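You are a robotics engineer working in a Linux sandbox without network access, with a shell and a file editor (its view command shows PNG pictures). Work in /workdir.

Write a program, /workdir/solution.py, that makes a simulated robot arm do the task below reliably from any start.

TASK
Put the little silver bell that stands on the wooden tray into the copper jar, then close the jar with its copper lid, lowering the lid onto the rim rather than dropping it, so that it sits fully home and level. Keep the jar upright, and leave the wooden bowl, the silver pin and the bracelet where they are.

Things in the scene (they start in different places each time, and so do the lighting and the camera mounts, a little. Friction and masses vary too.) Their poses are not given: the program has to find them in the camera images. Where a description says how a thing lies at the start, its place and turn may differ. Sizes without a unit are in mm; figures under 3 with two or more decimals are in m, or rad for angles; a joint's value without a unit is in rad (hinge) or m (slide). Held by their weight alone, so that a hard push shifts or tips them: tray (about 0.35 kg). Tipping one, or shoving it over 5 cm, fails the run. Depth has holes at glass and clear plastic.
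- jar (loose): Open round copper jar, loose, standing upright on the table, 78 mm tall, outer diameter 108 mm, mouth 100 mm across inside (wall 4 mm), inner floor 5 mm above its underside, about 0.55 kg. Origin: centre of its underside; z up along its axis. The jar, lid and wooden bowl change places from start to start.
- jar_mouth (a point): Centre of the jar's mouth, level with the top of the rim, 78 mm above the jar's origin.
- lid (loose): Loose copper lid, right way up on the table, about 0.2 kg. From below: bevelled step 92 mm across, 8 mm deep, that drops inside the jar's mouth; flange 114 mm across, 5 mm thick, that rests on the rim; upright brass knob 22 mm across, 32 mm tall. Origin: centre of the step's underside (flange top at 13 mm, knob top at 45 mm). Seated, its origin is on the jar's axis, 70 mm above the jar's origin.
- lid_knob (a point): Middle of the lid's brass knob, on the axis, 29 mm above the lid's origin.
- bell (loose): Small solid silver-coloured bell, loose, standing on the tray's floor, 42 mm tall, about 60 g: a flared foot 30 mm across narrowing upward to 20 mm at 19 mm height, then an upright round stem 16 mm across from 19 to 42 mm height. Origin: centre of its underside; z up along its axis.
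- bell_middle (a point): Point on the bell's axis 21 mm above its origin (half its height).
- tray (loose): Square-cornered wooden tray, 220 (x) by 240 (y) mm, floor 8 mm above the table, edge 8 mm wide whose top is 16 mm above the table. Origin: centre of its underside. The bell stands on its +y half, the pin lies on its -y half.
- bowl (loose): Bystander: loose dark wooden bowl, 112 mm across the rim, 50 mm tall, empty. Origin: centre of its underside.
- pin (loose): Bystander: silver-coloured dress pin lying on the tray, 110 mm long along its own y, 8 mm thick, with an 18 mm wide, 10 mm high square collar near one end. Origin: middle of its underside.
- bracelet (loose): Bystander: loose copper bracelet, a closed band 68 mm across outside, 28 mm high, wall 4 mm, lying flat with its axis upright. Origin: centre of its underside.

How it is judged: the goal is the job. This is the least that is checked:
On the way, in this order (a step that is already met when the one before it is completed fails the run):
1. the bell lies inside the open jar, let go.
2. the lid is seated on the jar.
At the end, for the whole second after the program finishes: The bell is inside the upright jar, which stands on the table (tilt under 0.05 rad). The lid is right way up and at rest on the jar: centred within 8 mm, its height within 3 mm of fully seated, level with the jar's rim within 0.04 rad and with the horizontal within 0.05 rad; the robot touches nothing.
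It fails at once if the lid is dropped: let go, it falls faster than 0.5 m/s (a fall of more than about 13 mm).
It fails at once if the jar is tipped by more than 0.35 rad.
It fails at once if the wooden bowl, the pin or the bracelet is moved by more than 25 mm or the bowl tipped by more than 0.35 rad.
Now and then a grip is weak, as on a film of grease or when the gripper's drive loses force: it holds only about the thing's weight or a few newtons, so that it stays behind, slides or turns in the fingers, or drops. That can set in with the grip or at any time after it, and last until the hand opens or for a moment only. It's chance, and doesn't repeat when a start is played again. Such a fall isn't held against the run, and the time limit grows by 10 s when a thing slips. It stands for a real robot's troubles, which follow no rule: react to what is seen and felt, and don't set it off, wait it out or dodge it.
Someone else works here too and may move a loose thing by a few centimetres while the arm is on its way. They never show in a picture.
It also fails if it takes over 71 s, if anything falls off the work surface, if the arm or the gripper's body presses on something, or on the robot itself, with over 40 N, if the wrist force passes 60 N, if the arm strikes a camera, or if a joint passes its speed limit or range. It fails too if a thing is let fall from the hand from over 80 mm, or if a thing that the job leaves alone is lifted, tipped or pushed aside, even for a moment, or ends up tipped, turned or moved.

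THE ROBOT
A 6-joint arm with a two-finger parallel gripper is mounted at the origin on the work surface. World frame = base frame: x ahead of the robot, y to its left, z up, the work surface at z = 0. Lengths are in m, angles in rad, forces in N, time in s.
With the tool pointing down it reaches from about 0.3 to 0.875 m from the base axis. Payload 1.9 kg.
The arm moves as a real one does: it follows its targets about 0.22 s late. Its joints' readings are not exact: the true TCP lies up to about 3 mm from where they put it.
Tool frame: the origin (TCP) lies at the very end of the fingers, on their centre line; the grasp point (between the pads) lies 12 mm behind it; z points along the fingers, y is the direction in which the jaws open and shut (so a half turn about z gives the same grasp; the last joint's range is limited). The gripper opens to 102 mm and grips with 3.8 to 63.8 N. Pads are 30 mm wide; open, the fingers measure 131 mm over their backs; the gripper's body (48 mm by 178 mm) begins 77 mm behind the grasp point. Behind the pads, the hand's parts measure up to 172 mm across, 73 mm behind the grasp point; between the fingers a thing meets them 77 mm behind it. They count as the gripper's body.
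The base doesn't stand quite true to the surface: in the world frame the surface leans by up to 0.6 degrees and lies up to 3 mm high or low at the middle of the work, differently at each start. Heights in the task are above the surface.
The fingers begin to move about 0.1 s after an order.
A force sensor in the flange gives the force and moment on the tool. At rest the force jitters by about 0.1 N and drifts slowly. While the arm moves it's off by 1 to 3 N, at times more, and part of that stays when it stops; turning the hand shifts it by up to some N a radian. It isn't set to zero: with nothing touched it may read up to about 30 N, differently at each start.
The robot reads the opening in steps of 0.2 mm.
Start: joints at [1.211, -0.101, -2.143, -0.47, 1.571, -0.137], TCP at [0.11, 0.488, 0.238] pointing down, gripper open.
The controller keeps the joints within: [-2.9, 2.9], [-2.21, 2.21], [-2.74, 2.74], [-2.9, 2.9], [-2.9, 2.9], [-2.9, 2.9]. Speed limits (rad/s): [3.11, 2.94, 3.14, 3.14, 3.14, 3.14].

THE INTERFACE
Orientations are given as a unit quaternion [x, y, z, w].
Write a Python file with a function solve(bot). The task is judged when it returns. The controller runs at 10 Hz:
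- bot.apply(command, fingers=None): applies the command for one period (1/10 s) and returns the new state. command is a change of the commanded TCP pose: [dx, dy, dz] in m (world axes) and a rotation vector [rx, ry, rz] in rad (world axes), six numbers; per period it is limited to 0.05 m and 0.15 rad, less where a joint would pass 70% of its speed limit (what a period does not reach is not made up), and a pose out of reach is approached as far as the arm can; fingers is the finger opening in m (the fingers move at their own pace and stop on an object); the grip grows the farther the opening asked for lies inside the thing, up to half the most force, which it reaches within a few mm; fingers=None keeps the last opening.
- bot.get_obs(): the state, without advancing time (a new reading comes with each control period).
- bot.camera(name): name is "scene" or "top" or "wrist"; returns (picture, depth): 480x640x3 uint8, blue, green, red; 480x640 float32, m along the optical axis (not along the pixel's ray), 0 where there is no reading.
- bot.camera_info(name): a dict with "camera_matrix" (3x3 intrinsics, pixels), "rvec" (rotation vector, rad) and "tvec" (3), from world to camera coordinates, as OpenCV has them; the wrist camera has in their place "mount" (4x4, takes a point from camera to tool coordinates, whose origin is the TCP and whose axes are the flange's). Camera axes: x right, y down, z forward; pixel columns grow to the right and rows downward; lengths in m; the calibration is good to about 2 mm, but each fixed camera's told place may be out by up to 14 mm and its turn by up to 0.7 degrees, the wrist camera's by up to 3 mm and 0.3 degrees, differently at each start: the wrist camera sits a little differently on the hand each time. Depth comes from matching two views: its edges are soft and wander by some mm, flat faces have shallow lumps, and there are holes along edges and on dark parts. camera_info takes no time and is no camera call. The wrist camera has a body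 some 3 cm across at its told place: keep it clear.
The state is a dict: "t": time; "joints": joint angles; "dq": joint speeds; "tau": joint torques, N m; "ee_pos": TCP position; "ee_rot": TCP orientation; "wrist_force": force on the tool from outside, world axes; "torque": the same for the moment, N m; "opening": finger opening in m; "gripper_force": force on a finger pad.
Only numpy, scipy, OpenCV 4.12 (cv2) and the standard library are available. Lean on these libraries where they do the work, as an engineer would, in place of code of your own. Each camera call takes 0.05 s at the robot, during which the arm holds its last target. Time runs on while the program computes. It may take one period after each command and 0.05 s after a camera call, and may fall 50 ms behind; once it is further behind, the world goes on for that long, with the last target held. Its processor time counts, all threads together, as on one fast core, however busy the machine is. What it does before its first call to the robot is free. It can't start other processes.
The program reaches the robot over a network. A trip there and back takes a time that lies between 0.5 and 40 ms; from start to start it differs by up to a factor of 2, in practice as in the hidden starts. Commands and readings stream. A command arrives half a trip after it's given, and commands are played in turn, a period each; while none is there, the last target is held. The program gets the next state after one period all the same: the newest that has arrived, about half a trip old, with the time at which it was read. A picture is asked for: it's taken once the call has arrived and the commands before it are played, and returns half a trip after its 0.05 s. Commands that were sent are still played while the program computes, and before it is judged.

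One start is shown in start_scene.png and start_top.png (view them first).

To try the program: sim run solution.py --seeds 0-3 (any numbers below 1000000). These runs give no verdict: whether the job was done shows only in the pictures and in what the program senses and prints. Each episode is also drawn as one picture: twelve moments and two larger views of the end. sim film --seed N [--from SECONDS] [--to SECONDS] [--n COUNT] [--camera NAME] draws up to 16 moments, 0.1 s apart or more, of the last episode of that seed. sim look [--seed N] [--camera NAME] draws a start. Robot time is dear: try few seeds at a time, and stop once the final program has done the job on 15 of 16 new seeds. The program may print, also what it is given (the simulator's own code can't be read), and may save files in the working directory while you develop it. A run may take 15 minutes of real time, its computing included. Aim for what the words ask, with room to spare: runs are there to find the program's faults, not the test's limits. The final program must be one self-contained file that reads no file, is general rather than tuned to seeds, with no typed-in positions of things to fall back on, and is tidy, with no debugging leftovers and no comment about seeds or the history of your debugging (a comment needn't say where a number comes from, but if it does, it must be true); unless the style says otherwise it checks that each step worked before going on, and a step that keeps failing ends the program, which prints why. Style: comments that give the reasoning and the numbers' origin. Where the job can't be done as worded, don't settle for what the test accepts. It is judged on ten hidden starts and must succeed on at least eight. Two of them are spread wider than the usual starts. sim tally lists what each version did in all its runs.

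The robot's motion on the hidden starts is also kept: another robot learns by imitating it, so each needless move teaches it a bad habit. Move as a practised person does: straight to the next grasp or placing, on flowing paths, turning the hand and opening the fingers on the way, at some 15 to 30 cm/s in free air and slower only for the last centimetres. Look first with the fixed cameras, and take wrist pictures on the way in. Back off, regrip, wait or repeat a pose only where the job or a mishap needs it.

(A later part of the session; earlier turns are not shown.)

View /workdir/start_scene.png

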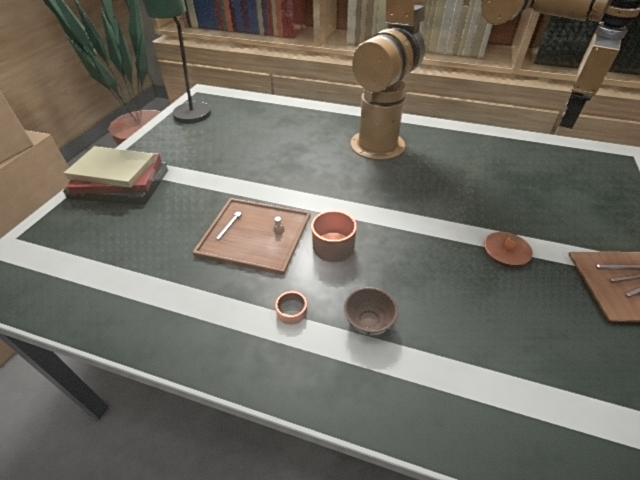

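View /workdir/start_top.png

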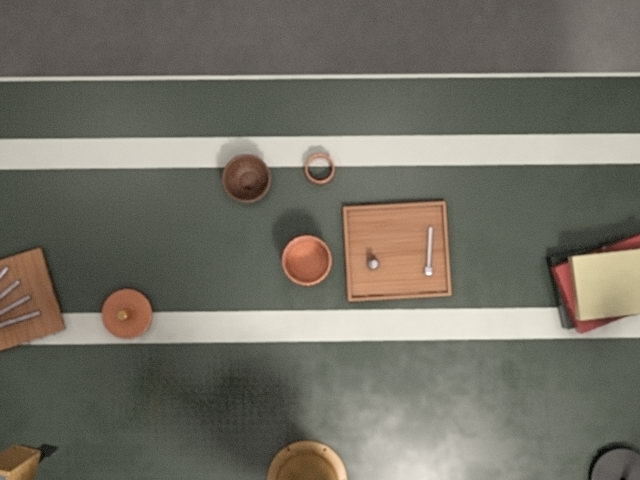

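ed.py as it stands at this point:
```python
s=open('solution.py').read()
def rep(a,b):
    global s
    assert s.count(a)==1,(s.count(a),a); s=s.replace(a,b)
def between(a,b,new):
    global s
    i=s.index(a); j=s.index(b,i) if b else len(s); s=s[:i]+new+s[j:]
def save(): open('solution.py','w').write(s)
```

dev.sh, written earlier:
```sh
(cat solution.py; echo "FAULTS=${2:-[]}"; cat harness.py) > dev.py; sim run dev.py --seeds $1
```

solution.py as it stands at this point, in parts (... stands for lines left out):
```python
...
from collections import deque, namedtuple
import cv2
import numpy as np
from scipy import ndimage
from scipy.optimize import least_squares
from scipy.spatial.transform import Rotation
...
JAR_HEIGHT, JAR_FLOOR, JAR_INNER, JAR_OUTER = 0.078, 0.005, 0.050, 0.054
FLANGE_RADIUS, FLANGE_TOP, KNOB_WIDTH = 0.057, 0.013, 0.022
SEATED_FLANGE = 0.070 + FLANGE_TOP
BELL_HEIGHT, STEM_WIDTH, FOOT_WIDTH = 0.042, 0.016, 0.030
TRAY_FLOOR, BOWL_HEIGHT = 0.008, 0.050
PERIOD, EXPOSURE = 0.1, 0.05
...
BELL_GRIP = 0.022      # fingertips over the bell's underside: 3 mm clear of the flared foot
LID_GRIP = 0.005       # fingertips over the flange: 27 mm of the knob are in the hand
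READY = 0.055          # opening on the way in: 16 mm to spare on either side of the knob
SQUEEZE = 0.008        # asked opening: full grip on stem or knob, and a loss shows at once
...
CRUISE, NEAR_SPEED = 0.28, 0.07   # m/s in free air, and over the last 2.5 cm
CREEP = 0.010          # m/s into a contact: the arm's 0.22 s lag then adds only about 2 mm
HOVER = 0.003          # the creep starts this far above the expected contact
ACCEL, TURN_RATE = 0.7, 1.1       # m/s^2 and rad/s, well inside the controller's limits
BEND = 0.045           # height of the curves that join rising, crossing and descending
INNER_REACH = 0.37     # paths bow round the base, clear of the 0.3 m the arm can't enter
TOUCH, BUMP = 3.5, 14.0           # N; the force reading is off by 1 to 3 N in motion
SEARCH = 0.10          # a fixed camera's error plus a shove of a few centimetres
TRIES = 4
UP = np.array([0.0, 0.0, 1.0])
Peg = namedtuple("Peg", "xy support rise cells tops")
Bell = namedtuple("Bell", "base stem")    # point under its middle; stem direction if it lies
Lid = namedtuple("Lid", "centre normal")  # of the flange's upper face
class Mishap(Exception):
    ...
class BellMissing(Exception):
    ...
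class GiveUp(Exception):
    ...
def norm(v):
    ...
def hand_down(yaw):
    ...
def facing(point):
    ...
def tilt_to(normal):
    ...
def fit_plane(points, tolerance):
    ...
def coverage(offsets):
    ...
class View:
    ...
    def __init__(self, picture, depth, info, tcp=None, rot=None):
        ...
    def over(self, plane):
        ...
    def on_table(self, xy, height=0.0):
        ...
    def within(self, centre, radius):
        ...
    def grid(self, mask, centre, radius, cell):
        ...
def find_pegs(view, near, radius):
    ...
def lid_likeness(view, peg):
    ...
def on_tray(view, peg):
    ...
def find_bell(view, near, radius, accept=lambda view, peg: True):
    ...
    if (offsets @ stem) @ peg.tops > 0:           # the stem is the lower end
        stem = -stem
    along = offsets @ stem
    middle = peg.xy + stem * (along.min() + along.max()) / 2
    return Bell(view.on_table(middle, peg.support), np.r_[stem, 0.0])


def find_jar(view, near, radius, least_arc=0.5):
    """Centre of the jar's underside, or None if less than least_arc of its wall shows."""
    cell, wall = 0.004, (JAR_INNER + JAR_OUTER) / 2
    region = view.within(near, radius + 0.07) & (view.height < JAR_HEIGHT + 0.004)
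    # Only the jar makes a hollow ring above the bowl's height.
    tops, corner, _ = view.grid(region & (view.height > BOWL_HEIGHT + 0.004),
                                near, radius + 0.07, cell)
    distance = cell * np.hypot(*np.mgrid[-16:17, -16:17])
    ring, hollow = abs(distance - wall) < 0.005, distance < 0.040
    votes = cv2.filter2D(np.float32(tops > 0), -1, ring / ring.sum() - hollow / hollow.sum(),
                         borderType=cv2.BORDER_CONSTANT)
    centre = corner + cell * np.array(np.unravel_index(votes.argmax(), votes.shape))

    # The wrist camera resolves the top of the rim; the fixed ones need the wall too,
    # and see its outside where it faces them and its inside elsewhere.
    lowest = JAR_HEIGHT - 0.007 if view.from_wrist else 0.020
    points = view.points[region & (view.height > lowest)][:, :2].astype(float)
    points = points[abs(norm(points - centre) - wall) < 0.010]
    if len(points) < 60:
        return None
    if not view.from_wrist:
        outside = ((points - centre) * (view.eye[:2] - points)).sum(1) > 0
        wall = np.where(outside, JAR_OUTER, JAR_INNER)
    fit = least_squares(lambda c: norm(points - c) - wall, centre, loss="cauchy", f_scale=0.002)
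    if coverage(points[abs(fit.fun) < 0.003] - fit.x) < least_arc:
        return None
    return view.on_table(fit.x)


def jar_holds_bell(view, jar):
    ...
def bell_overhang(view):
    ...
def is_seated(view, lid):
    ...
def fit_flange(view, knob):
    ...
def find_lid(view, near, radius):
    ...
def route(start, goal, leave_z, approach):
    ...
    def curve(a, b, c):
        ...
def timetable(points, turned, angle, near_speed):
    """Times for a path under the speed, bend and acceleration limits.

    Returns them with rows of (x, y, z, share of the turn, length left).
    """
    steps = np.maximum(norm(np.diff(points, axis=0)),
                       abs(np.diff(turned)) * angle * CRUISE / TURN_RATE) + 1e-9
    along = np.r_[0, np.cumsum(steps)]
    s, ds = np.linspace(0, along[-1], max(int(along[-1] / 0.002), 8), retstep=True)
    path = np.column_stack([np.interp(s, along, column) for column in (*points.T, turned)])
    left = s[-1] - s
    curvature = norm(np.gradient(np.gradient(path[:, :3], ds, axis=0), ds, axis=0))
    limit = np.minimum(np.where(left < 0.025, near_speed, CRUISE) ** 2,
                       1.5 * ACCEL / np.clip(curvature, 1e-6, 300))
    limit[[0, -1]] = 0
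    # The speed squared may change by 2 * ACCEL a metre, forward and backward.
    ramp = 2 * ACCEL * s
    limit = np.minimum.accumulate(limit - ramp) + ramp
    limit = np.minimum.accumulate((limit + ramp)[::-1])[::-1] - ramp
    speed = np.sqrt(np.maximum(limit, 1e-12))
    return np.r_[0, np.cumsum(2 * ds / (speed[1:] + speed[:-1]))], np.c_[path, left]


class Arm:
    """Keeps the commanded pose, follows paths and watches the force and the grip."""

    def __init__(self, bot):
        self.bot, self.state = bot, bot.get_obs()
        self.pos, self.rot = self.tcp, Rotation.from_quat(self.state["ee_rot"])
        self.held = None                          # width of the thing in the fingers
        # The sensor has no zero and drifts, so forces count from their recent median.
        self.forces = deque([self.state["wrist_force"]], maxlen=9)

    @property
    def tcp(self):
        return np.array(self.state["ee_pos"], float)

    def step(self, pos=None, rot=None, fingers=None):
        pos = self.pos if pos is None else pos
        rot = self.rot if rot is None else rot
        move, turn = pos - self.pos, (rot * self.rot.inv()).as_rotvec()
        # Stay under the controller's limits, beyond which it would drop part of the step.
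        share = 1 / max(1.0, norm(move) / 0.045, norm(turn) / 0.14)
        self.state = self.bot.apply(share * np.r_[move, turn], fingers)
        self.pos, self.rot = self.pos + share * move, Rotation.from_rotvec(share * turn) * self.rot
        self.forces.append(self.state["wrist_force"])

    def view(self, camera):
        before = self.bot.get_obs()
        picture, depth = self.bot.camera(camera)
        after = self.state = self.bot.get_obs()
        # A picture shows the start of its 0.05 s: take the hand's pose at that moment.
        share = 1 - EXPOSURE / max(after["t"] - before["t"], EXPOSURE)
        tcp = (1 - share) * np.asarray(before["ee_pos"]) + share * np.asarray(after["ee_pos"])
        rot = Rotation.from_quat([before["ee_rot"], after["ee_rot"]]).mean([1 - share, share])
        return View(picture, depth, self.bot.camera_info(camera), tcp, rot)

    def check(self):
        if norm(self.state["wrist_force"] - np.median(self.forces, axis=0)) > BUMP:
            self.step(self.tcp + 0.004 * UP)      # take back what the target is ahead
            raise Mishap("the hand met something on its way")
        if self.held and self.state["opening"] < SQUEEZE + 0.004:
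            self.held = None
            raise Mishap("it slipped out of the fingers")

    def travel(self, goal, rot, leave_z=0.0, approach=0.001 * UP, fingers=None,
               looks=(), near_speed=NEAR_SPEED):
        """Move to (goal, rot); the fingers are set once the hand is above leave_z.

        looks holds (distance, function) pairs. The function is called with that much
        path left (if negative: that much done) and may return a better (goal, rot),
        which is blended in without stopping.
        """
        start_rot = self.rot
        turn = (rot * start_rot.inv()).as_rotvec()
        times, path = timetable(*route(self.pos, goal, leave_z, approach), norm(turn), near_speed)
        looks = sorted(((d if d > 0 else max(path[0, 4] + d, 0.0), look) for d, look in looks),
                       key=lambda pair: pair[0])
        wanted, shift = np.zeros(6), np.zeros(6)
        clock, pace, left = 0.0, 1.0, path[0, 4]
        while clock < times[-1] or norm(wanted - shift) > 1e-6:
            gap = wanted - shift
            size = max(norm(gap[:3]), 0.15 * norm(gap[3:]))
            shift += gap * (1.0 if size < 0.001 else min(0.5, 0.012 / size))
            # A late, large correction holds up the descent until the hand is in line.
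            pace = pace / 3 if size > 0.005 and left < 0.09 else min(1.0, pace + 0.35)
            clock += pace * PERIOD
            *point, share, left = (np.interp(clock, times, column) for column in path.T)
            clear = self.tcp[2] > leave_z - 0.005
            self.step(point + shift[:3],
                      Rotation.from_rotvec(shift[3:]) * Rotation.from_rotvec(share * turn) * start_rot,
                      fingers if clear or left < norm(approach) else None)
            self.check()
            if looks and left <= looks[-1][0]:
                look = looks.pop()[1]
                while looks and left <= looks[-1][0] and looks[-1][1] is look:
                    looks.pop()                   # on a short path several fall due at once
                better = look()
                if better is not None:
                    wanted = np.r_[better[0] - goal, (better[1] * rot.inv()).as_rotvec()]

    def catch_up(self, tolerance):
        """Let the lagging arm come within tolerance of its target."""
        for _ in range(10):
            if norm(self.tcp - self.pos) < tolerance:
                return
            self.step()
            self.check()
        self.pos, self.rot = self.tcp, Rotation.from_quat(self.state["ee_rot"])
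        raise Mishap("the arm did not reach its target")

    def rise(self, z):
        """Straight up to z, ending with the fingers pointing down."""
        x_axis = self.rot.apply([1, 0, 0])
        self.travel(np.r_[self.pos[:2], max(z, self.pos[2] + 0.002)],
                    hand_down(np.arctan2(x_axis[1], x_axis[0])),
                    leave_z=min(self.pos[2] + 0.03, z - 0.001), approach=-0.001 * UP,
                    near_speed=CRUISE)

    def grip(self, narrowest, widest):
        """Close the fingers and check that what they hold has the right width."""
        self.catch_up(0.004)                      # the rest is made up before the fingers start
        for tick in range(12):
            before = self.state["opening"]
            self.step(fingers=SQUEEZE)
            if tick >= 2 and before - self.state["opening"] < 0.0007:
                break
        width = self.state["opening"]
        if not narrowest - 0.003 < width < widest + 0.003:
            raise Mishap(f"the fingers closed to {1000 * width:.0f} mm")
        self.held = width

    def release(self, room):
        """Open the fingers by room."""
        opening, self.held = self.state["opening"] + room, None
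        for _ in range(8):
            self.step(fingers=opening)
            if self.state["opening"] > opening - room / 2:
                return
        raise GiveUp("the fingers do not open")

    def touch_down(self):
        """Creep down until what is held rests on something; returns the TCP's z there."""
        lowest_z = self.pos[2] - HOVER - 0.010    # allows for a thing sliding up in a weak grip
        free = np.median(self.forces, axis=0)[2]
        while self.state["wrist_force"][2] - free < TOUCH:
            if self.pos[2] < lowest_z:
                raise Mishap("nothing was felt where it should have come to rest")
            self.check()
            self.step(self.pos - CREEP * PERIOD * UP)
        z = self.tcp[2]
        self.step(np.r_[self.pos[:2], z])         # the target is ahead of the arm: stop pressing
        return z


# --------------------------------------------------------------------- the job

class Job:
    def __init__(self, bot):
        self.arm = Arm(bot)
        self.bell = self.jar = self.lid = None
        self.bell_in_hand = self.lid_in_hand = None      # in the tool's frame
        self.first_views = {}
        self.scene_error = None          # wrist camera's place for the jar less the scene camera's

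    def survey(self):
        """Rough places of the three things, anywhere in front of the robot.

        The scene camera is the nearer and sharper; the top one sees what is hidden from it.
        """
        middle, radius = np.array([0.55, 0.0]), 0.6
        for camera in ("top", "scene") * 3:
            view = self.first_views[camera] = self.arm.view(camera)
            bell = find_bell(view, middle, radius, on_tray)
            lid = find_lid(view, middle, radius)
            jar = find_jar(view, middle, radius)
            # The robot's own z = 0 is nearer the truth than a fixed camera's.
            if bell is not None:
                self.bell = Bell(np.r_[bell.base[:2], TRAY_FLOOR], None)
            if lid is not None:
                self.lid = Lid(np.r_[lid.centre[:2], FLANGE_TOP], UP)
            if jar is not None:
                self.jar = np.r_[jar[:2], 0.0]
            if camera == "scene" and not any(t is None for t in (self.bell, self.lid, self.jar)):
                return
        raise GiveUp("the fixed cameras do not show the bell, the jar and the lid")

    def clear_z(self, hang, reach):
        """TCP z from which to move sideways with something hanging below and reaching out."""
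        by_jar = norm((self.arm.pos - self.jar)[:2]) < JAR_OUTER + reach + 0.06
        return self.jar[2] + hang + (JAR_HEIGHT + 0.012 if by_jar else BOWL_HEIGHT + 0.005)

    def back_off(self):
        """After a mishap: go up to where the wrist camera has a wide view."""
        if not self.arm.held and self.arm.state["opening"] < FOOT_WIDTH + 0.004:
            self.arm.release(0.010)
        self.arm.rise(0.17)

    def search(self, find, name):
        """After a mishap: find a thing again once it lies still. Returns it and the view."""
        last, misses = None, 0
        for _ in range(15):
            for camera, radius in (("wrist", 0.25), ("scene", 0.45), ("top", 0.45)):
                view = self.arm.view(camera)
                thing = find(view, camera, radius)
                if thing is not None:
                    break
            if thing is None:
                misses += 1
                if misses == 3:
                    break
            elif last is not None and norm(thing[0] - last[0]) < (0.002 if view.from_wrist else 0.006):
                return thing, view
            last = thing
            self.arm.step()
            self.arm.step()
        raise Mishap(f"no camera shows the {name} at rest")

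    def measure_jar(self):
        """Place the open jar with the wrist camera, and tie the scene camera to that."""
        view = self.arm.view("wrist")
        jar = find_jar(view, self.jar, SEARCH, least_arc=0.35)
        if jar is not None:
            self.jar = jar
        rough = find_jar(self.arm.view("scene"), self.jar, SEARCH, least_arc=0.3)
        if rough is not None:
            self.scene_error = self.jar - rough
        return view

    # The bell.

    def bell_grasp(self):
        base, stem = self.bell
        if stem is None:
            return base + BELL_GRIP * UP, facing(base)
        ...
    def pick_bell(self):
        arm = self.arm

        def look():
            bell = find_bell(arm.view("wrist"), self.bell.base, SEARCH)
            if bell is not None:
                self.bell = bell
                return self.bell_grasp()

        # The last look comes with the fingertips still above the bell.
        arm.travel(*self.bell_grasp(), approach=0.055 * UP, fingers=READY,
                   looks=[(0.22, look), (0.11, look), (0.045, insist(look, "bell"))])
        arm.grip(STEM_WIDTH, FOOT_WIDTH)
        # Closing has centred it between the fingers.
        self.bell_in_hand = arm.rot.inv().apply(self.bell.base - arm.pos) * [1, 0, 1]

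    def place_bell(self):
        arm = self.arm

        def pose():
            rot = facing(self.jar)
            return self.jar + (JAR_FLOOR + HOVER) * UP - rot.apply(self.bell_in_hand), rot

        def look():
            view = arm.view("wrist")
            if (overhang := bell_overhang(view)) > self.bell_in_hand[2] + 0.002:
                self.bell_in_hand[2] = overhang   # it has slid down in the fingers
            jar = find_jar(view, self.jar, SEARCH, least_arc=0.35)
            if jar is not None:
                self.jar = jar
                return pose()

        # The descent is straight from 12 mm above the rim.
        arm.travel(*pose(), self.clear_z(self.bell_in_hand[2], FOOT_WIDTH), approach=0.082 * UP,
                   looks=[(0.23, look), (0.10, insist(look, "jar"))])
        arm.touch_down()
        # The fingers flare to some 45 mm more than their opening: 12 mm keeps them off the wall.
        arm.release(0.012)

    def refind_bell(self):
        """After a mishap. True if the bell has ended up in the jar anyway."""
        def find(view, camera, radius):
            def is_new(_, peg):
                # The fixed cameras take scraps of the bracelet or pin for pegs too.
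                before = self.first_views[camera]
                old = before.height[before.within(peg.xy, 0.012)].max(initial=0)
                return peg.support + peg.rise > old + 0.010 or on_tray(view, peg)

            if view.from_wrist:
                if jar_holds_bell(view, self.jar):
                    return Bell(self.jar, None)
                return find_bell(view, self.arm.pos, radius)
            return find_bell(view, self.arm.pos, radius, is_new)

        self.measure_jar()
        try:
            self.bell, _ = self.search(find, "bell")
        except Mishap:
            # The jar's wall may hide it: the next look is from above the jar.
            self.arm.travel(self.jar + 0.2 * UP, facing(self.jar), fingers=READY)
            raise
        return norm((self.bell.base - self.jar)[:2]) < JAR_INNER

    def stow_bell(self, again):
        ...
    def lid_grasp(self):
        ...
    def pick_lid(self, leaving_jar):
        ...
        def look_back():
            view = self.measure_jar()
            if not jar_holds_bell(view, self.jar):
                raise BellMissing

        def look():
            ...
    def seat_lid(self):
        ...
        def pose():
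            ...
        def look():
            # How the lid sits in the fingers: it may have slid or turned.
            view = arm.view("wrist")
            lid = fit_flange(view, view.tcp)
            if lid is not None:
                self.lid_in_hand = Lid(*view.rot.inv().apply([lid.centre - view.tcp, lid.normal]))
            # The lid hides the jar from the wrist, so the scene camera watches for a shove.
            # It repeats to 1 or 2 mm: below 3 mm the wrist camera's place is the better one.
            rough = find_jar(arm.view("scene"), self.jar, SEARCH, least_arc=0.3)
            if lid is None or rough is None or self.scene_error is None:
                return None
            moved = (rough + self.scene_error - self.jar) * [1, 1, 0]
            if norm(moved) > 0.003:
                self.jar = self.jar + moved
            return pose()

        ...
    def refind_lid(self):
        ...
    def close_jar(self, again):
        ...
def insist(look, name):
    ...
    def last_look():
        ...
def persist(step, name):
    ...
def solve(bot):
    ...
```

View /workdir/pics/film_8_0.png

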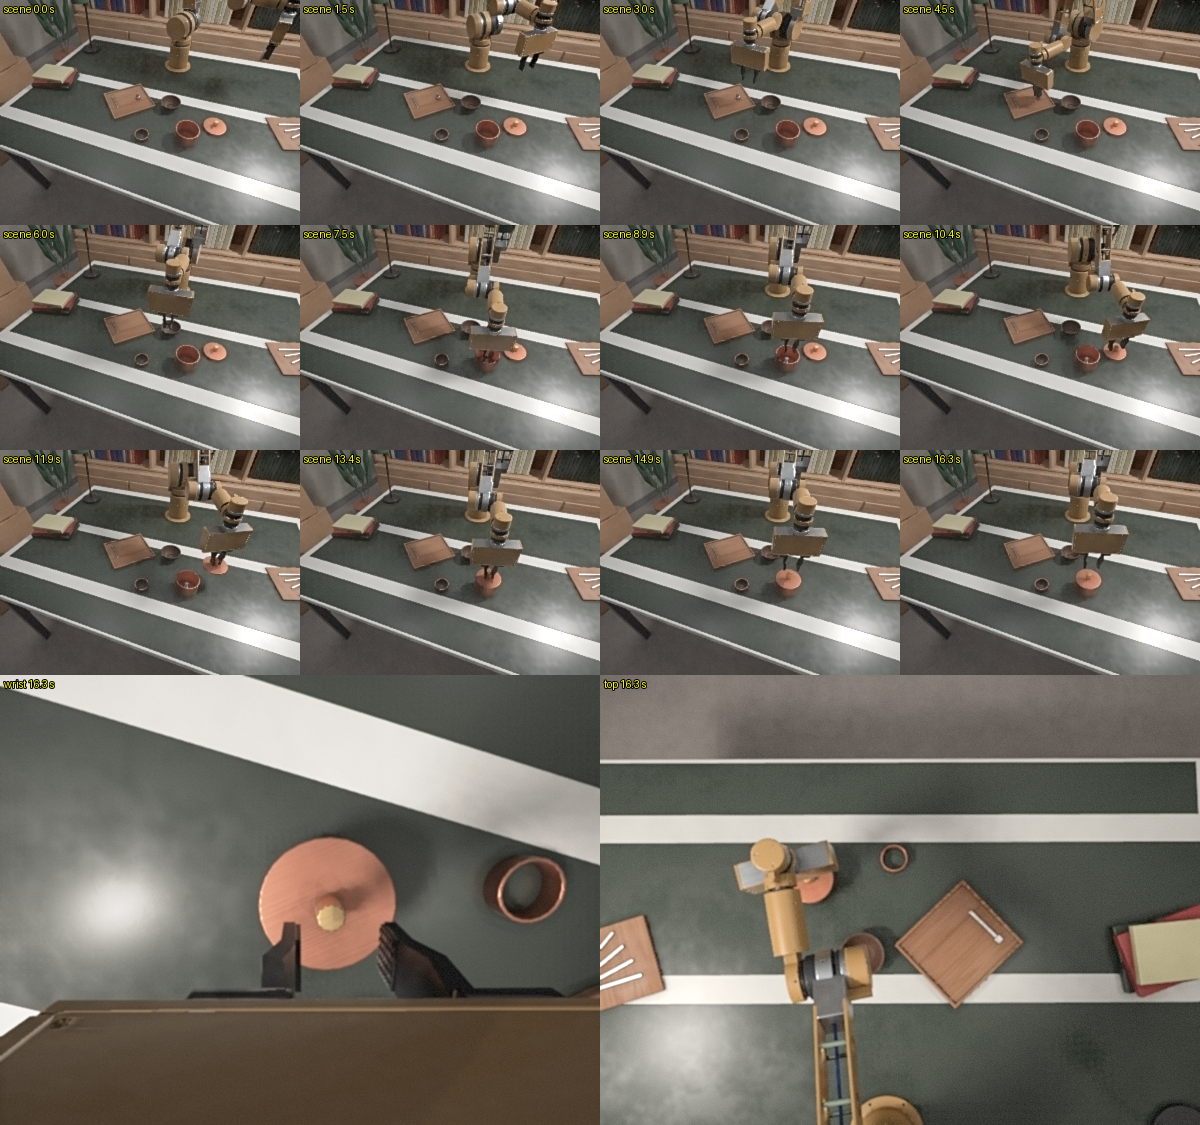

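```bash
cd /workdir; cat > e2.py <<'E'
from ed import *
rep("            pace = pace / 3 if size > 0.005 and left < 0.09 else min(1.0, pace + 0.35)\n","""            late = size > 0.006 and left < norm(approach) + 0.035
            pace = pace / 4 if late else min(1.0, pace + 0.35)
""")
rep("self.bell.base - arm.pos","self.bell.base - arm.tcp")
rep('''(0.10, insist(look, "jar"))])''','''(0.115, insist(look, "jar")), (0.06, look)])''')
rep('''        arm.release(0.012)
''','''        arm.release(0.012)
        self.tie_scene_camera()
''')
between("    def measure_jar","    # The bell.",'''    def tie_scene_camera(self):
        """Learn the scene camera's error from the jar that the wrist camera has just placed."""
        rough = find_jar(self.arm.view("scene"), self.jar, SEARCH)
        if rough is not None:
            self.scene_error = self.jar - rough

    def remeasure_jar(self):
        jar = find_jar(self.arm.view("wrist"), self.jar, SEARCH)
        if jar is not None:
            self.jar = jar
            self.tie_scene_camera()

''')
rep('''            view = self.measure_jar()
            if not jar_holds_bell(view, self.jar):''','''            if not jar_holds_bell(arm.view("wrist"), self.jar):''')
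import ed
ed.s=ed.s.replace("self.measure_jar","self.remeasure_jar").replace(", least_arc=0.35)",")").replace(", least_arc=0.3)",")").replace("least_arc=0.5","least_arc=0.33").replace("find_jar(view, middle, radius)","find_jar(view, middle, radius, least_arc=0.5)")
save()
E
python3 e2.py; sh dev.sh 1-6
```

```text
seed 1: ran (19.24 s, 0.11 s of it while the program computed)
  peaks (forces smoothed over 0.04 s; joint_speed as a share of its limit): {'wrist_N': 8.42, 'joint_speed': 0.24}
  printed:
    Done: the bell is in the jar and the lid is seated.
    log 34610 t 17.9417
    8.53 * find_jar W [565.2 313.5   1.5]
    17.94 * find_lid W (([566.9, 314.5,  83.7]), ([   8.2,    4.9, 1000. ]))
    17.94 * is_seated W (np.True_, np.float64(82.2), np.float64(0.001))
seed 2: ran (18.89 s, 0.16 s of it while the program computed)
  peaks (forces smoothed over 0.04 s; joint_speed as a share of its limit): {'wrist_N': 7.25, 'joint_speed': 0.24}; upsets: ['jar was moved 19 mm at 6.9 s']
  printed:
    Done: the bell is in the jar and the lid is seated.
    log 86984 t 17.5917
    7.92 * find_jar W [687.  220.9   3. ]
    17.59 * find_lid W (([687.8, 220.9,  85.2]), ([  -2.1,   -0.2, 1000. ]))
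    17.59 * is_seated W (np.True_, np.float64(82.0), np.float64(0.002))
seed 3: ran (19.17 s, 0.15 s of it while the program computed)
  peaks (forces smoothed over 0.04 s; joint_speed as a share of its limit): {'wrist_N': 9.66, 'joint_speed': 0.24}; upsets: ['jar was moved 25 mm at 7.4 s']
  printed:
    Done: the bell is in the jar and the lid is seated.
    log 60237 t 17.8167
    8.61 * find_jar W [518.2 360.4   0.4]
    17.82 * find_lid W (([518.9, 360.7,  82.8]), ([-10.5,  -1.4, 999.9]))
    17.82 * is_seated W (np.True_, np.float64(82.4), np.float64(0.001))
seed 4: ran (16.99 s, 0.17 s of it while the program computed)
  peaks (forces smoothed over 0.04 s; joint_speed as a share of its limit): {'wrist_N': 8.3, 'joint_speed': 0.24}
  printed:
    Done: the bell is in the jar and the lid is seated.
    log 33729 t 15.6333
    7.32 * find_jar W [640.7  63.3   0.5]
    15.63 * find_lid W (([641.6,  63.1,  83. ]), ([  6.7,   8.3, 999.9]))
    15.63 * is_seated W (np.True_, np.float64(82.4), np.float64(0.003))
seed 5: ran (18.42 s, 0.1 s of it while the program computed)
  peaks (forces smoothed over 0.04 s; joint_speed as a share of its limit): {'wrist_N': 14.36, 'joint_speed': 0.31}
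  printed:
    Done: the bell is in the jar and the lid is seated.
    log 75158 t 17.125
    7.61 * find_jar W [425.5  -7.8  -1.6]
    17.12 * find_lid W (([427.1,  -8.1,  80.8]), ([   1.1,   -4.5, 1000. ]))
    17.12 * is_seated W (np.True_, np.float64(82.5), np.float64(0.002))
seed 6: ran (21.86 s, 0.17 s of it while the program computed)
  peaks (forces smoothed over 0.04 s; joint_speed as a share of its limit): {'wrist_N': 8.61, 'joint_speed': 0.24}
  printed:
    putting the bell in: it slipped out of the fingers
    Done: the bell is in the jar and the lid is seated.
    log 75988 t 20.4917
    10.47 * find_jar W [558.9  86.7   4.5]
    20.49 * find_lid W (([560.4,  86.5,  87.1]), ([   7.7,    0.9, 1000. ]))
    20.49 * is_seated W (np.True_, np.float64(82.7), np.float64(0.001))
seed 1 drawn, picture: /workdir/pics/film_14_1.png
seed 2 drawn, picture: /workdir/pics/film_14_2.png
seed 3 drawn, picture: /workdir/pics/film_14_3.png
seed 4 drawn, picture: /workdir/pics/film_14_4.png
seed 5 drawn, picture: /workdir/pics/film_14_5.png
seed 6 drawn, picture: /workdir/pics/film_14_6.png
6 run
```

```bash
cd /workdir; awk '$1>4.3 && $1<9' data/75988.log; echo; grep '\*' data/60237.log; grep -c None.tcp data/*.log; awk '($1>7.9 && $1<9.2)||($1>15.3&&$1<16.5)' data/75158.log
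```

View /workdir/pics/film_14_6.png

```text
4.36 cmd [ 441.7 -172.    34.4] v 0 tcp [ 441.3 -172.4   35.7] F [-1.1  2.5  1.2] op 55.0 g 0.0
4.46 cmd [ 441.7 -172.    34.4] v 0 tcp [ 441.6 -172.3   35.6] F [-1.1  1.7  0.6] op 36.5 g 0.0
4.56 cmd [ 441.7 -172.    34.4] v 0 tcp [ 441.7 -172.1   35.4] F [-1.3  1.7  2.2] op 15.0 g 31.9
4.66 cmd [ 441.7 -172.    34.4] v 0 tcp [ 441.9 -172.1   35.3] F [-2.5  2.   4.3] op 15.0 g 31.9
4.76 cmd [ 441.7 -172.    37.9] v 4 tcp [ 442.  -172.    35.3] F [-1.3  1.7  1.2] op 15.5 g 13.4
4.86 cmd [ 441.7 -172.    48.4] v 10 tcp [ 441.5 -171.7   35.4] F [-1.1  1.8 -0. ] op 15.9 g 4.2
4.96 cmd [ 441.7 -172.    65.9] v 18 tcp [ 440.9 -171.4   39.3] F [-1.1  2.1 -0.9] op 15.7 g 4.1
5.06 cmd [ 442.2 -171.    87.5] v 22 tcp [ 440.8 -171.3   49.6] F [-0.7  2.2  0. ] op 15.0 g 4.0
5.16 cmd [ 446.2 -162.5  104.7] v 20 tcp [ 441.4 -171.1   65.6] F [-0.9  1.8 -0.2] op 8.8 g 0.0
5.26 cmd [ 446.2 -162.5  104.7] v 0 tcp [ 444.1 -169.1   84.7] F [-1.4  2.3  0.4] op 8.2 g 0.0
5.36 cmd [ 446.2 -162.5  104.7] v 0 tcp [ 447.2 -166.2   99.3] F [-0.7  2.7  0.9] op 17.0 g 0.0
5.46 cmd [ 446.2 -162.5  108.3] v 4 tcp [ 447.2 -164.   103.9] F [-1.   2.1  1.6] op 18.6 g 0.0
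5.56 cmd [ 446.2 -162.5  118.7] v 10 tcp [ 445.6 -162.5  104.2] F [-1.1  1.   0.5] op 18.8 g 0.0
5.66 cmd [ 446.2 -162.5  136.2] v 17 tcp [ 444.8 -162.   108.1] F [-0.  2.  0.] op 18.8 g 0.0
5.76 cmd [ 446.2 -162.5  154.4] v 18 tcp [ 444.9 -162.   118.7] F [-2.6  3.   0.5] op 18.8 g 0.0
5.86 cmd [ 446.2 -162.5  165.7] v 11 tcp [ 445.7 -162.4  134.1] F [-1.1  2.2 -0.3] op 18.8 g 0.0
5.96 cmd [ 446.2 -162.5  169.7] v 4 tcp [ 446.7 -162.9  150.1] F [-1.2  2.6  1. ] op 18.8 g 0.0
6.06 cmd [ 446.2 -162.5  170. ] v 0 tcp [ 447.1 -163.   161.5] F [-1.1  2.6  1.2] op 18.8 g 0.0
6.11 * find_jar W [556.6  88.    3.3] tcp [ 447.1 -163.   161.5]
6.16 * find_jar F [563.6  88.2   0.1] tcp [ 447.  -163.   164.8]
6.22 * jar_holds_bell W False tcp [ 446.7 -162.8  166.9]
6.22 * find_bell W (([ 440.1, -171.3,   12.1]), None) tcp [ 446.7 -162.8  166.9]
6.32 cmd [ 446.2 -162.5  170. ] v 0 tcp [ 445.9 -162.3  168.3] F [-0.4  2.6  0.4] op 18.8 g 0.0
6.42 cmd [ 446.2 -162.5  170. ] v 0 tcp [ 445.8 -162.2  168.7] F [-1.2  2.3  0.8] op 18.8 g 0.0
6.47 * jar_holds_bell W False tcp [ 445.8 -162.2  168.7]
6.47 * find_bell W (([ 440.3, -172.1,   12.1]), None) tcp [ 445.8 -162.2  168.7]
6.57 cmd [ 445.9 -163.   166.5] v 4 tcp [ 446.  -162.3  169.5] F [-1.5  2.1  0.5] op 18.8 g 0.0
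6.62 * find_bell W (([ 439.9, -171.9,   12. ]), None) tcp [ 446.  -162.3  169.5]
6.72 cmd [ 444.7 -164.   156. ] v 11 tcp [ 446.7 -162.7  169.3] F [-1.2  2.3  0.7] op 48.6 g 0.0
6.82 cmd [ 443.5 -165.9  140.9] v 15 tcp [ 446.8 -162.9  165.2] F [-0.9  2.5  1.6] op 54.1 g 0.0
6.92 cmd [ 442.8 -167.1  132.2] v 9 tcp [ 445.8 -163.9  155.6] F [-1.6  1.9  1.7] op 54.8 g 0.0
6.97 * find_bell W (([ 440.9, -171.5,   11.9]), None) tcp [ 445.8 -163.9  155.6]
7.07 cmd [ 442.6 -168.   123. ] v 9 tcp [ 443.3 -165.2  138.9] F [-1.5  2.4  0.8] op 55.0 g 0.0
7.17 cmd [ 441.9 -170.   105.8] v 17 tcp [ 443.3 -166.4  131.7] F [-1.3  1.6  1.6] op 55.0 g 0.0
7.27 cmd [ 440.9 -171.5   83.7] v 22 tcp [ 444.  -168.1  122.3] F [-1.2  2.9  2.1] op 55.0 g 0.0
7.37 cmd [ 440.9 -171.5   67.2] v 17 tcp [ 443.7 -169.8  106.7] F [-1.3  1.8  2.1] op 55.0 g 0.0
7.42 * find_bell W (([ 440.2, -170.9,   12.5]), None) tcp [ 443.7 -169.8  106.7]
7.52 cmd [ 440.6 -171.2   57.8] v 9 tcp [ 441.1 -170.2   79.2] F [-0.9  1.5 -0.5] op 55.0 g 0.0
7.62 cmd [ 440.2 -170.9   51.1] v 7 tcp [ 440.5 -170.2   67.8] F [-1.3  1.8  0.6] op 55.0 g 0.0
7.72 cmd [ 440.2 -170.9   44.1] v 7 tcp [ 440.5 -170.3   59.6] F [-0.9  2.2  1.9] op 55.0 g 0.0
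7.82 cmd [ 440.2 -170.9   37.3] v 7 tcp [ 440.4 -170.2   52.2] F [-0.8  2.2  1. ] op 55.0 g 0.0
7.92 cmd [ 440.2 -170.9   34.5] v 3 tcp [ 440.4 -170.2   45.3] F [-1.5  1.8  0.9] op 55.0 g 0.0
8.02 cmd [ 440.2 -170.9   34.5] v 0 tcp [ 440.  -170.2   39.4] F [-0.9  2.   0.6] op 55.0 g 0.0
8.12 cmd [ 440.2 -170.9   34.5] v 0 tcp [ 439.9 -170.3   36.3] F [-1.7  1.8  0.7] op 55.0 g 0.0
8.22 cmd [ 440.2 -170.9   34.5] v 0 tcp [ 440.2 -170.6   35.7] F [-1.7  1.8  1.4] op 55.0 g 0.0
8.32 cmd [ 440.2 -170.9   34.5] v 0 tcp [ 440.5 -170.8   35.7] F [-1.2  2.3  1.3] op 36.5 g 0.0
8.42 cmd [ 440.2 -170.9   34.5] v 0 tcp [ 440.6 -170.8   35.6] F [-1.4  2.9  2.4] op 15.0 g 31.9
8.52 cmd [ 440.2 -170.9   34.5] v 0 tcp [ 440.7 -170.9   35.6] F [-2.3  3.1  5.2] op 15.0 g 31.9
8.62 cmd [ 440.2 -170.9   38.1] v 4 tcp [ 440.7 -170.9   35.5] F [-1.1  2.2  1.3] op 15.5 g 12.5
8.72 cmd [ 440.2 -170.9   48.5] v 10 tcp [ 440.  -170.5   35.6] F [-1.1  2.3  0.4] op 15.7 g 8.9
8.82 cmd [ 440.2 -170.9   66. ] v 18 tcp [ 439.1 -170.    39.2] F [-1.8  2.1 -0.2] op 15.7 g 8.9
8.92 cmd [ 440.4 -170.3   88.1] v 22 tcp [ 439.  -169.9   49.5] F [-1.2  2.1 -0.6] op 15.7 g 8.9

0.05 * find_bell F (([ 564.4, -329.6,   11.4]), None) tcp [110.3 487.2 237.9]
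0.10 * find_lid F (([671.7,  57.2,  14.8]), ([   0.,    0., 1000.])) tcp [110.3 487.2 237.9]
0.10 * find_jar F [532.7 332.8  -0.7] tcp [110.3 487.2 237.9]
0.15 * find_bell F None tcp [110.3 487.2 237.9]
0.15 * find_lid F (([663.9,  67.6,   6.8]), ([   0.,    0., 1000.])) tcp [110.3 487.2 237.9]
0.20 * find_jar F [530.8 341.2  -8.1] tcp [110.3 487.2 237.9]
3.35 * find_bell W (([ 562. , -314.6,    6.3]), None) tcp [ 486.9 -154.1  155.8]
3.81 * find_bell W (([ 561.7, -316.5,    5.7]), None) tcp [ 531.4 -249.2  140.7]
4.16 * find_bell W (([ 561.5, -314.2,    6.5]), None) tcp [ 556.5 -305.6  108. ]
7.81 * bell_overhang W 20.899999618530273 tcp [540.3 176.6 152.3]
7.81 * find_jar W [517.1 358.6  -0.1] tcp [540.3 176.6 152.3]
8.26 * bell_overhang W 21.0 tcp [526.8 299.9 154.5]
8.26 * find_jar W [518.1 359.7   0.2] tcp [526.8 299.9 154.5]
8.61 * bell_overhang W 21.799999237060547 tcp [519.6 355.2 119.9]
8.61 * find_jar W [518.2 360.4   0.4] tcp [519.6 355.2 119.9]
9.96 * find_jar F [518.2 362.2  -8.4] tcp [519.1 361.4  31.6]
10.61 * jar_holds_bell W True tcp [518.7 360.7  84.2]
11.47 * fit_flange W (([669.4,  64.7,  13.7]), ([  -9.7,    2.5, 1000. ])) tcp [597.4 203.7 129.8]
11.47 * find_lid W (([669.4,  64.7,  13.7]), ([  -9.7,    2.5, 1000. ])) tcp [597.4 203.7 129.8]
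11.82 * fit_flange W (([667.9,  66.9,  13.6]), ([  -6.4,    0.9, 1000. ])) tcp [637.  128.  125.6]
11.82 * find_lid W (([667.9,  66.9,  13.6]), ([  -6.4,    0.9, 1000. ])) tcp [637.  128.  125.6]
12.17 * fit_flange W (([667.4,  66.9,  13.5]), ([  -6.6,    0.9, 1000. ])) tcp [665.   73.9  93.7]
12.17 * find_lid W (([667.4,  66.9,  13.5]), ([  -6.6,    0.9, 1000. ])) tcp [665.   73.9  93.7]
14.62 * fit_flange W (([601. , 200.9, 134. ]), ([  -7.7,   -3.6, 1000. ])) tcp [601.5 200.3 140.3]
14.67 * find_jar F [518.3 363.6  -8.3] tcp [595.2 212.7 142.2]
15.22 * fit_flange W (([538.5, 322.6, 144.8]), ([  -5.5,   -5.2, 1000. ])) tcp [539.2 321.9 151.1]
15.27 * find_jar F [518.6 362.7  -8.3] tcp [534.3 331.7 148.8]
17.82 * fit_flange W (([518.9, 360.7,  82.8]), ([-10.5,  -1.4, 999.9])) tcp [520.1 360.7 150.5]
17.82 * find_lid W (([518.9, 360.7,  82.8]), ([-10.5,  -1.4, 999.9])) tcp [520.1 360.7 150.5]
17.82 * is_seated W (np.True_, np.float64(82.4), np.float64(0.001)) tcp [520.1 360.7 150.5]
data/33729.log:4
data/34610.log:0
data/47057.log:1
data/60237.log:1
data/75158.log:2
data/75988.log:2
data/86984.log:4
7.91 cmd [426.   -7.8  46.6] v 7 tcp [428.1  -8.9  69.9] F [ 4.2 -7.8 -1.2] op 15.2 g 31.9
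8.01 cmd [426.   -7.8  39.6] v 7 tcp [427.1  -8.2  58.4] F [ 4.4 -6.6 -1.5] op 15.2 g 31.9
8.11 cmd [426.   -7.8  32.7] v 7 tcp [427.1  -8.   50. ] F [ 4.2 -6.6 -1.4] op 15.2 g 31.9
8.21 cmd [426.   -7.8  29.4] v 3 tcp [427.2  -7.9  42.8] F [ 3.7 -7.3 -1.1] op 15.2 g 31.9
8.31 cmd [426.   -7.8  28.4] v 1 tcp [426.7  -7.8  36.4] F [ 4.1 -7.  -1.7] op 15.2 g 31.9
8.41 cmd [426.   -7.8  27.4] v 1 tcp [426.3  -7.7  32.1] F [ 4.6 -6.8 -2.1] op 15.2 g 31.9
8.51 cmd [426.   -7.8  26.4] v 1 tcp [426.2  -7.7  30. ] F [ 4.2 -6.9 -1.6] op 15.2 g 31.9
8.61 cmd [426.   -7.8  25.4] v 1 tcp [426.3  -7.7  28.7] F [ 4.4 -6.8 -1.2] op 15.2 g 31.9
8.71 cmd [426.   -7.8  24.4] v 1 tcp [426.1  -7.7  27.3] F [ 4.6 -7.1 -1.1] op 15.2 g 31.9
8.81 cmd [426.   -7.8  23.4] v 1 tcp [426.4  -7.7  26.4] F [ 2.4 -6.8  6.3] op 15.2 g 31.9
8.91 cmd [426.   -7.8  26.4] v 3 tcp [427.7  -8.   26.4] F [ 0.7 -7.2 13.7] op 15.2 g 31.9
9.01 cmd [426.   -7.8  26.4] v 0 tcp [427.8  -8.   26.4] F [ 4.6 -7.5  3.8] op 15.2 g 31.9
9.11 cmd [426.   -7.8  26.4] v 0 tcp [426.9  -7.8  26.3] F [ 4.  -6.4 -0.9] op 25.2 g 0.0
9.16 * find_jar F [429.2 -13.3   4.7] tcp [426.9  -7.8  26.3]
15.38 cmd [425.8  -7.6  90.3] v 3 tcp [426.   -7.2  98.5] F [ 4.1 -7.  -3.2] op 21.2 g 31.9
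15.47 cmd [425.8  -7.6  90.1] v 0 tcp [425.7  -7.3  94.2] F [ 3.1 -6.9 -2.5] op 21.2 g 31.9
15.57 cmd [425.8  -7.6  89.1] v 1 tcp [425.5  -7.3  91.6] F [ 4.1 -6.8 -2.9] op 21.2 g 31.9
15.68 cmd [425.8  -7.6  88.1] v 1 tcp [425.9  -7.4  90.7] F [ 3.9 -7.4 -2.6] op 21.2 g 31.9
15.78 cmd [425.8  -7.6  87.1] v 1 tcp [426.1  -7.5  89.9] F [ 4.  -7.4 -2.6] op 21.2 g 31.9
15.88 cmd [425.8  -7.6  86.1] v 1 tcp [426.   -7.5  88.8] F [ 3.8 -6.7 -2.4] op 21.2 g 31.9
15.97 cmd [425.8  -7.6  85.1] v 1 tcp [425.9  -7.4  87.6] F [ 3.8 -7.3 -2.1] op 21.2 g 31.9
16.07 cmd [425.8  -7.6  84.1] v 1 tcp [426.3  -7.5  86.9] F [ 2.2 -7.1  4.6] op 21.2 g 31.9
16.18 cmd [425.8  -7.6  86.9] v 3 tcp [427.2  -7.6  86.9] F [ 0.6 -7.1 11.7] op 21.2 g 31.9
16.27 cmd [425.8  -7.6  86.9] v 0 tcp [427.3  -7.6  86.9] F [ 5.  -7.9  3.5] op 21.2 g 31.9
16.38 cmd [425.8  -7.6  86.9] v 0 tcp [426.2  -7.4  86.4] F [ 3.7 -7.5 -1.6] op 38.2 g 0.0
16.48 cmd [425.8  -7.6  90.5] v 4 tcp [425.9  -7.4  86.8] F [ 4.4 -8.  -1.4] op 44.4 g 0.0
```

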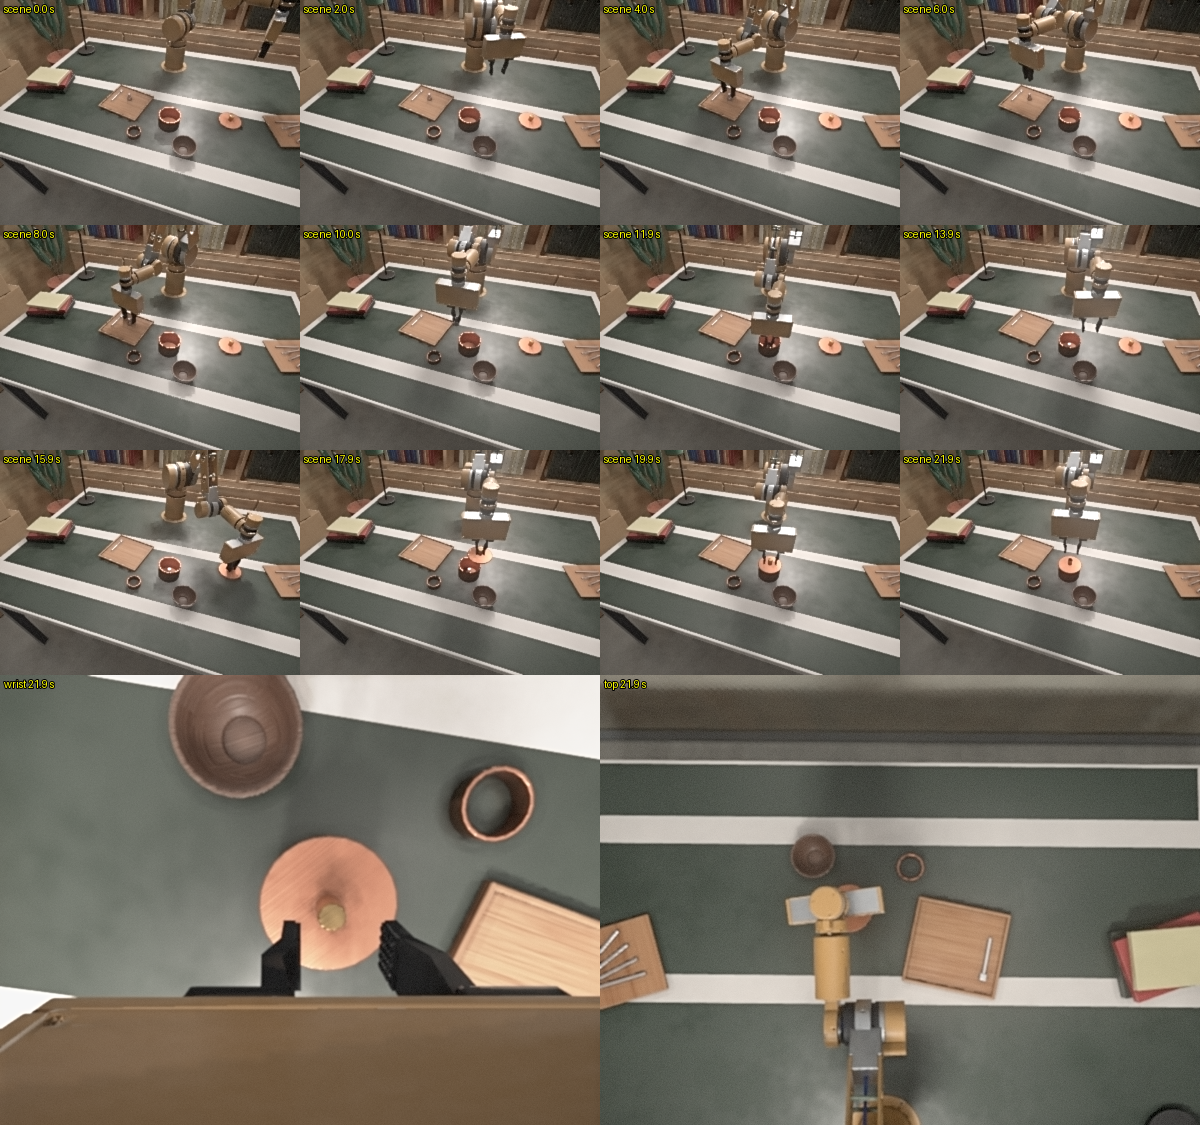

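```bash
cd /workdir; for f in data/*.log; do echo $f $(grep cmd $f | awk '{print $NF}' | uniq -c | awk '{printf "%sx%s ",$2,$1}'); done; grep None.tcp data/*.log; cp data/75988.log data/75988.old; sh dev.sh 6;  grep cmd data/75988.log | awk '{print $NF}' | uniq -c | awk '{printf "%sx%s ",$2,$1}'; sim tally
```

```text
data/33729.log 0.0x46 31.9x36 0.0x25 31.9x31 0.0x8
data/34610.log 0.0x47 31.9x49 0.0x29 31.9x36 0.0x8
data/47057.log 0.0x39 31.9x37 0.0x25 31.9x14 30.4x1 30.1x16 0.0x8
data/60237.log 0.0x47 31.9x2 13.4x1 3.7x1 32.4x1 31.9x41 0.0x30 31.9x37 0.0x8
data/75158.log 0.0x48 31.9x37 0.0x31 31.9x37 0.0x8
data/75988.log 0.0x41 31.9x2 13.4x1 4.2x1 4.1x1 4.0x1 0.0x29 31.9x2 12.5x1 8.9x35 9.5x1 9.2x1 8.5x1 0.0x30 31.9x36 0.0x8
data/86984.log 0.0x43 31.9x46 0.0x31 31.9x37 0.0x8
data/33729.log:0.11 * find_jar F None tcp [110.4 487.5 238.3]
data/33729.log:9.78 * fit_flange W None tcp [632.1  51.9 117.2]
data/33729.log:9.78 * fit_flange W None tcp [632.1  51.9 117.2]
data/33729.log:9.78 * find_lid W None tcp [632.1  51.9 117.2]
data/47057.log:8.72 * find_jar W None tcp [621.1 179.1  65.3]
data/60237.log:0.15 * find_bell F None tcp [110.3 487.2 237.9]
data/75158.log:0.10 * find_jar F None tcp [110.4 487.5 238.3]
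data/75158.log:6.81 * find_jar W None tcp [ 544.  -149.6  143. ]
data/75988.log:0.10 * find_jar F None tcp [110.4 487.5 238.1]
data/75988.log:0.15 * find_bell F None tcp [110.4 487.5 238.1]
data/86984.log:0.11 * find_jar F None tcp [110.3 487.2 237.7]
data/86984.log:0.16 * find_bell F None tcp [110.3 487.2 237.7]
data/86984.log:11.12 * fit_flange W None tcp [581.2  89.3 132.3]
data/86984.log:11.12 * find_lid W None tcp [581.2  89.3 132.3]
seed 6: ran (17.02 s, 0.1 s of it while the program computed)
  peaks (forces smoothed over 0.04 s; joint_speed as a share of its limit): {'wrist_N': 10.52, 'joint_speed': 0.24}
  printed:
    Done: the bell is in the jar and the lid is seated.
    log 75988 t 15.675
    6.57 * find_jar W [559.2  87.2   3.1]
    15.68 * find_lid W (([560.7,  87.5,  87.1]), ([   8.7,    2.7, 1000. ]))
    15.68 * is_seated W (np.True_, np.float64(82.6), np.float64(0.001))
seed 6 drawn, picture: /workdir/pics/film_15_6.png
1 run
0.0x41 31.9x34 0.0x30 31.9x34 0.0x8 version 1, probe.py: 6 runs, on seeds 0-5; peak wrist force 0 N, highest fall 0 mm, largest shift of a thing to be left alone 0 mm
version 2, probe2.py: 1 runs, on seeds 0; peak wrist force 1 N, highest fall 0 mm, largest shift of a thing to be left alone 0 mm
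version 3, dev.py: 1 runs, on seeds 0; peak wrist force 9 N, highest fall 0 mm, largest shift of a thing to be left alone 0 mm
version 4, dev.py: 7 runs, on seeds 1-6; peak wrist force 14 N, highest fall 0 mm, largest shift of a thing to be left alone 0 mm
The program as it stands hasn't run.
```

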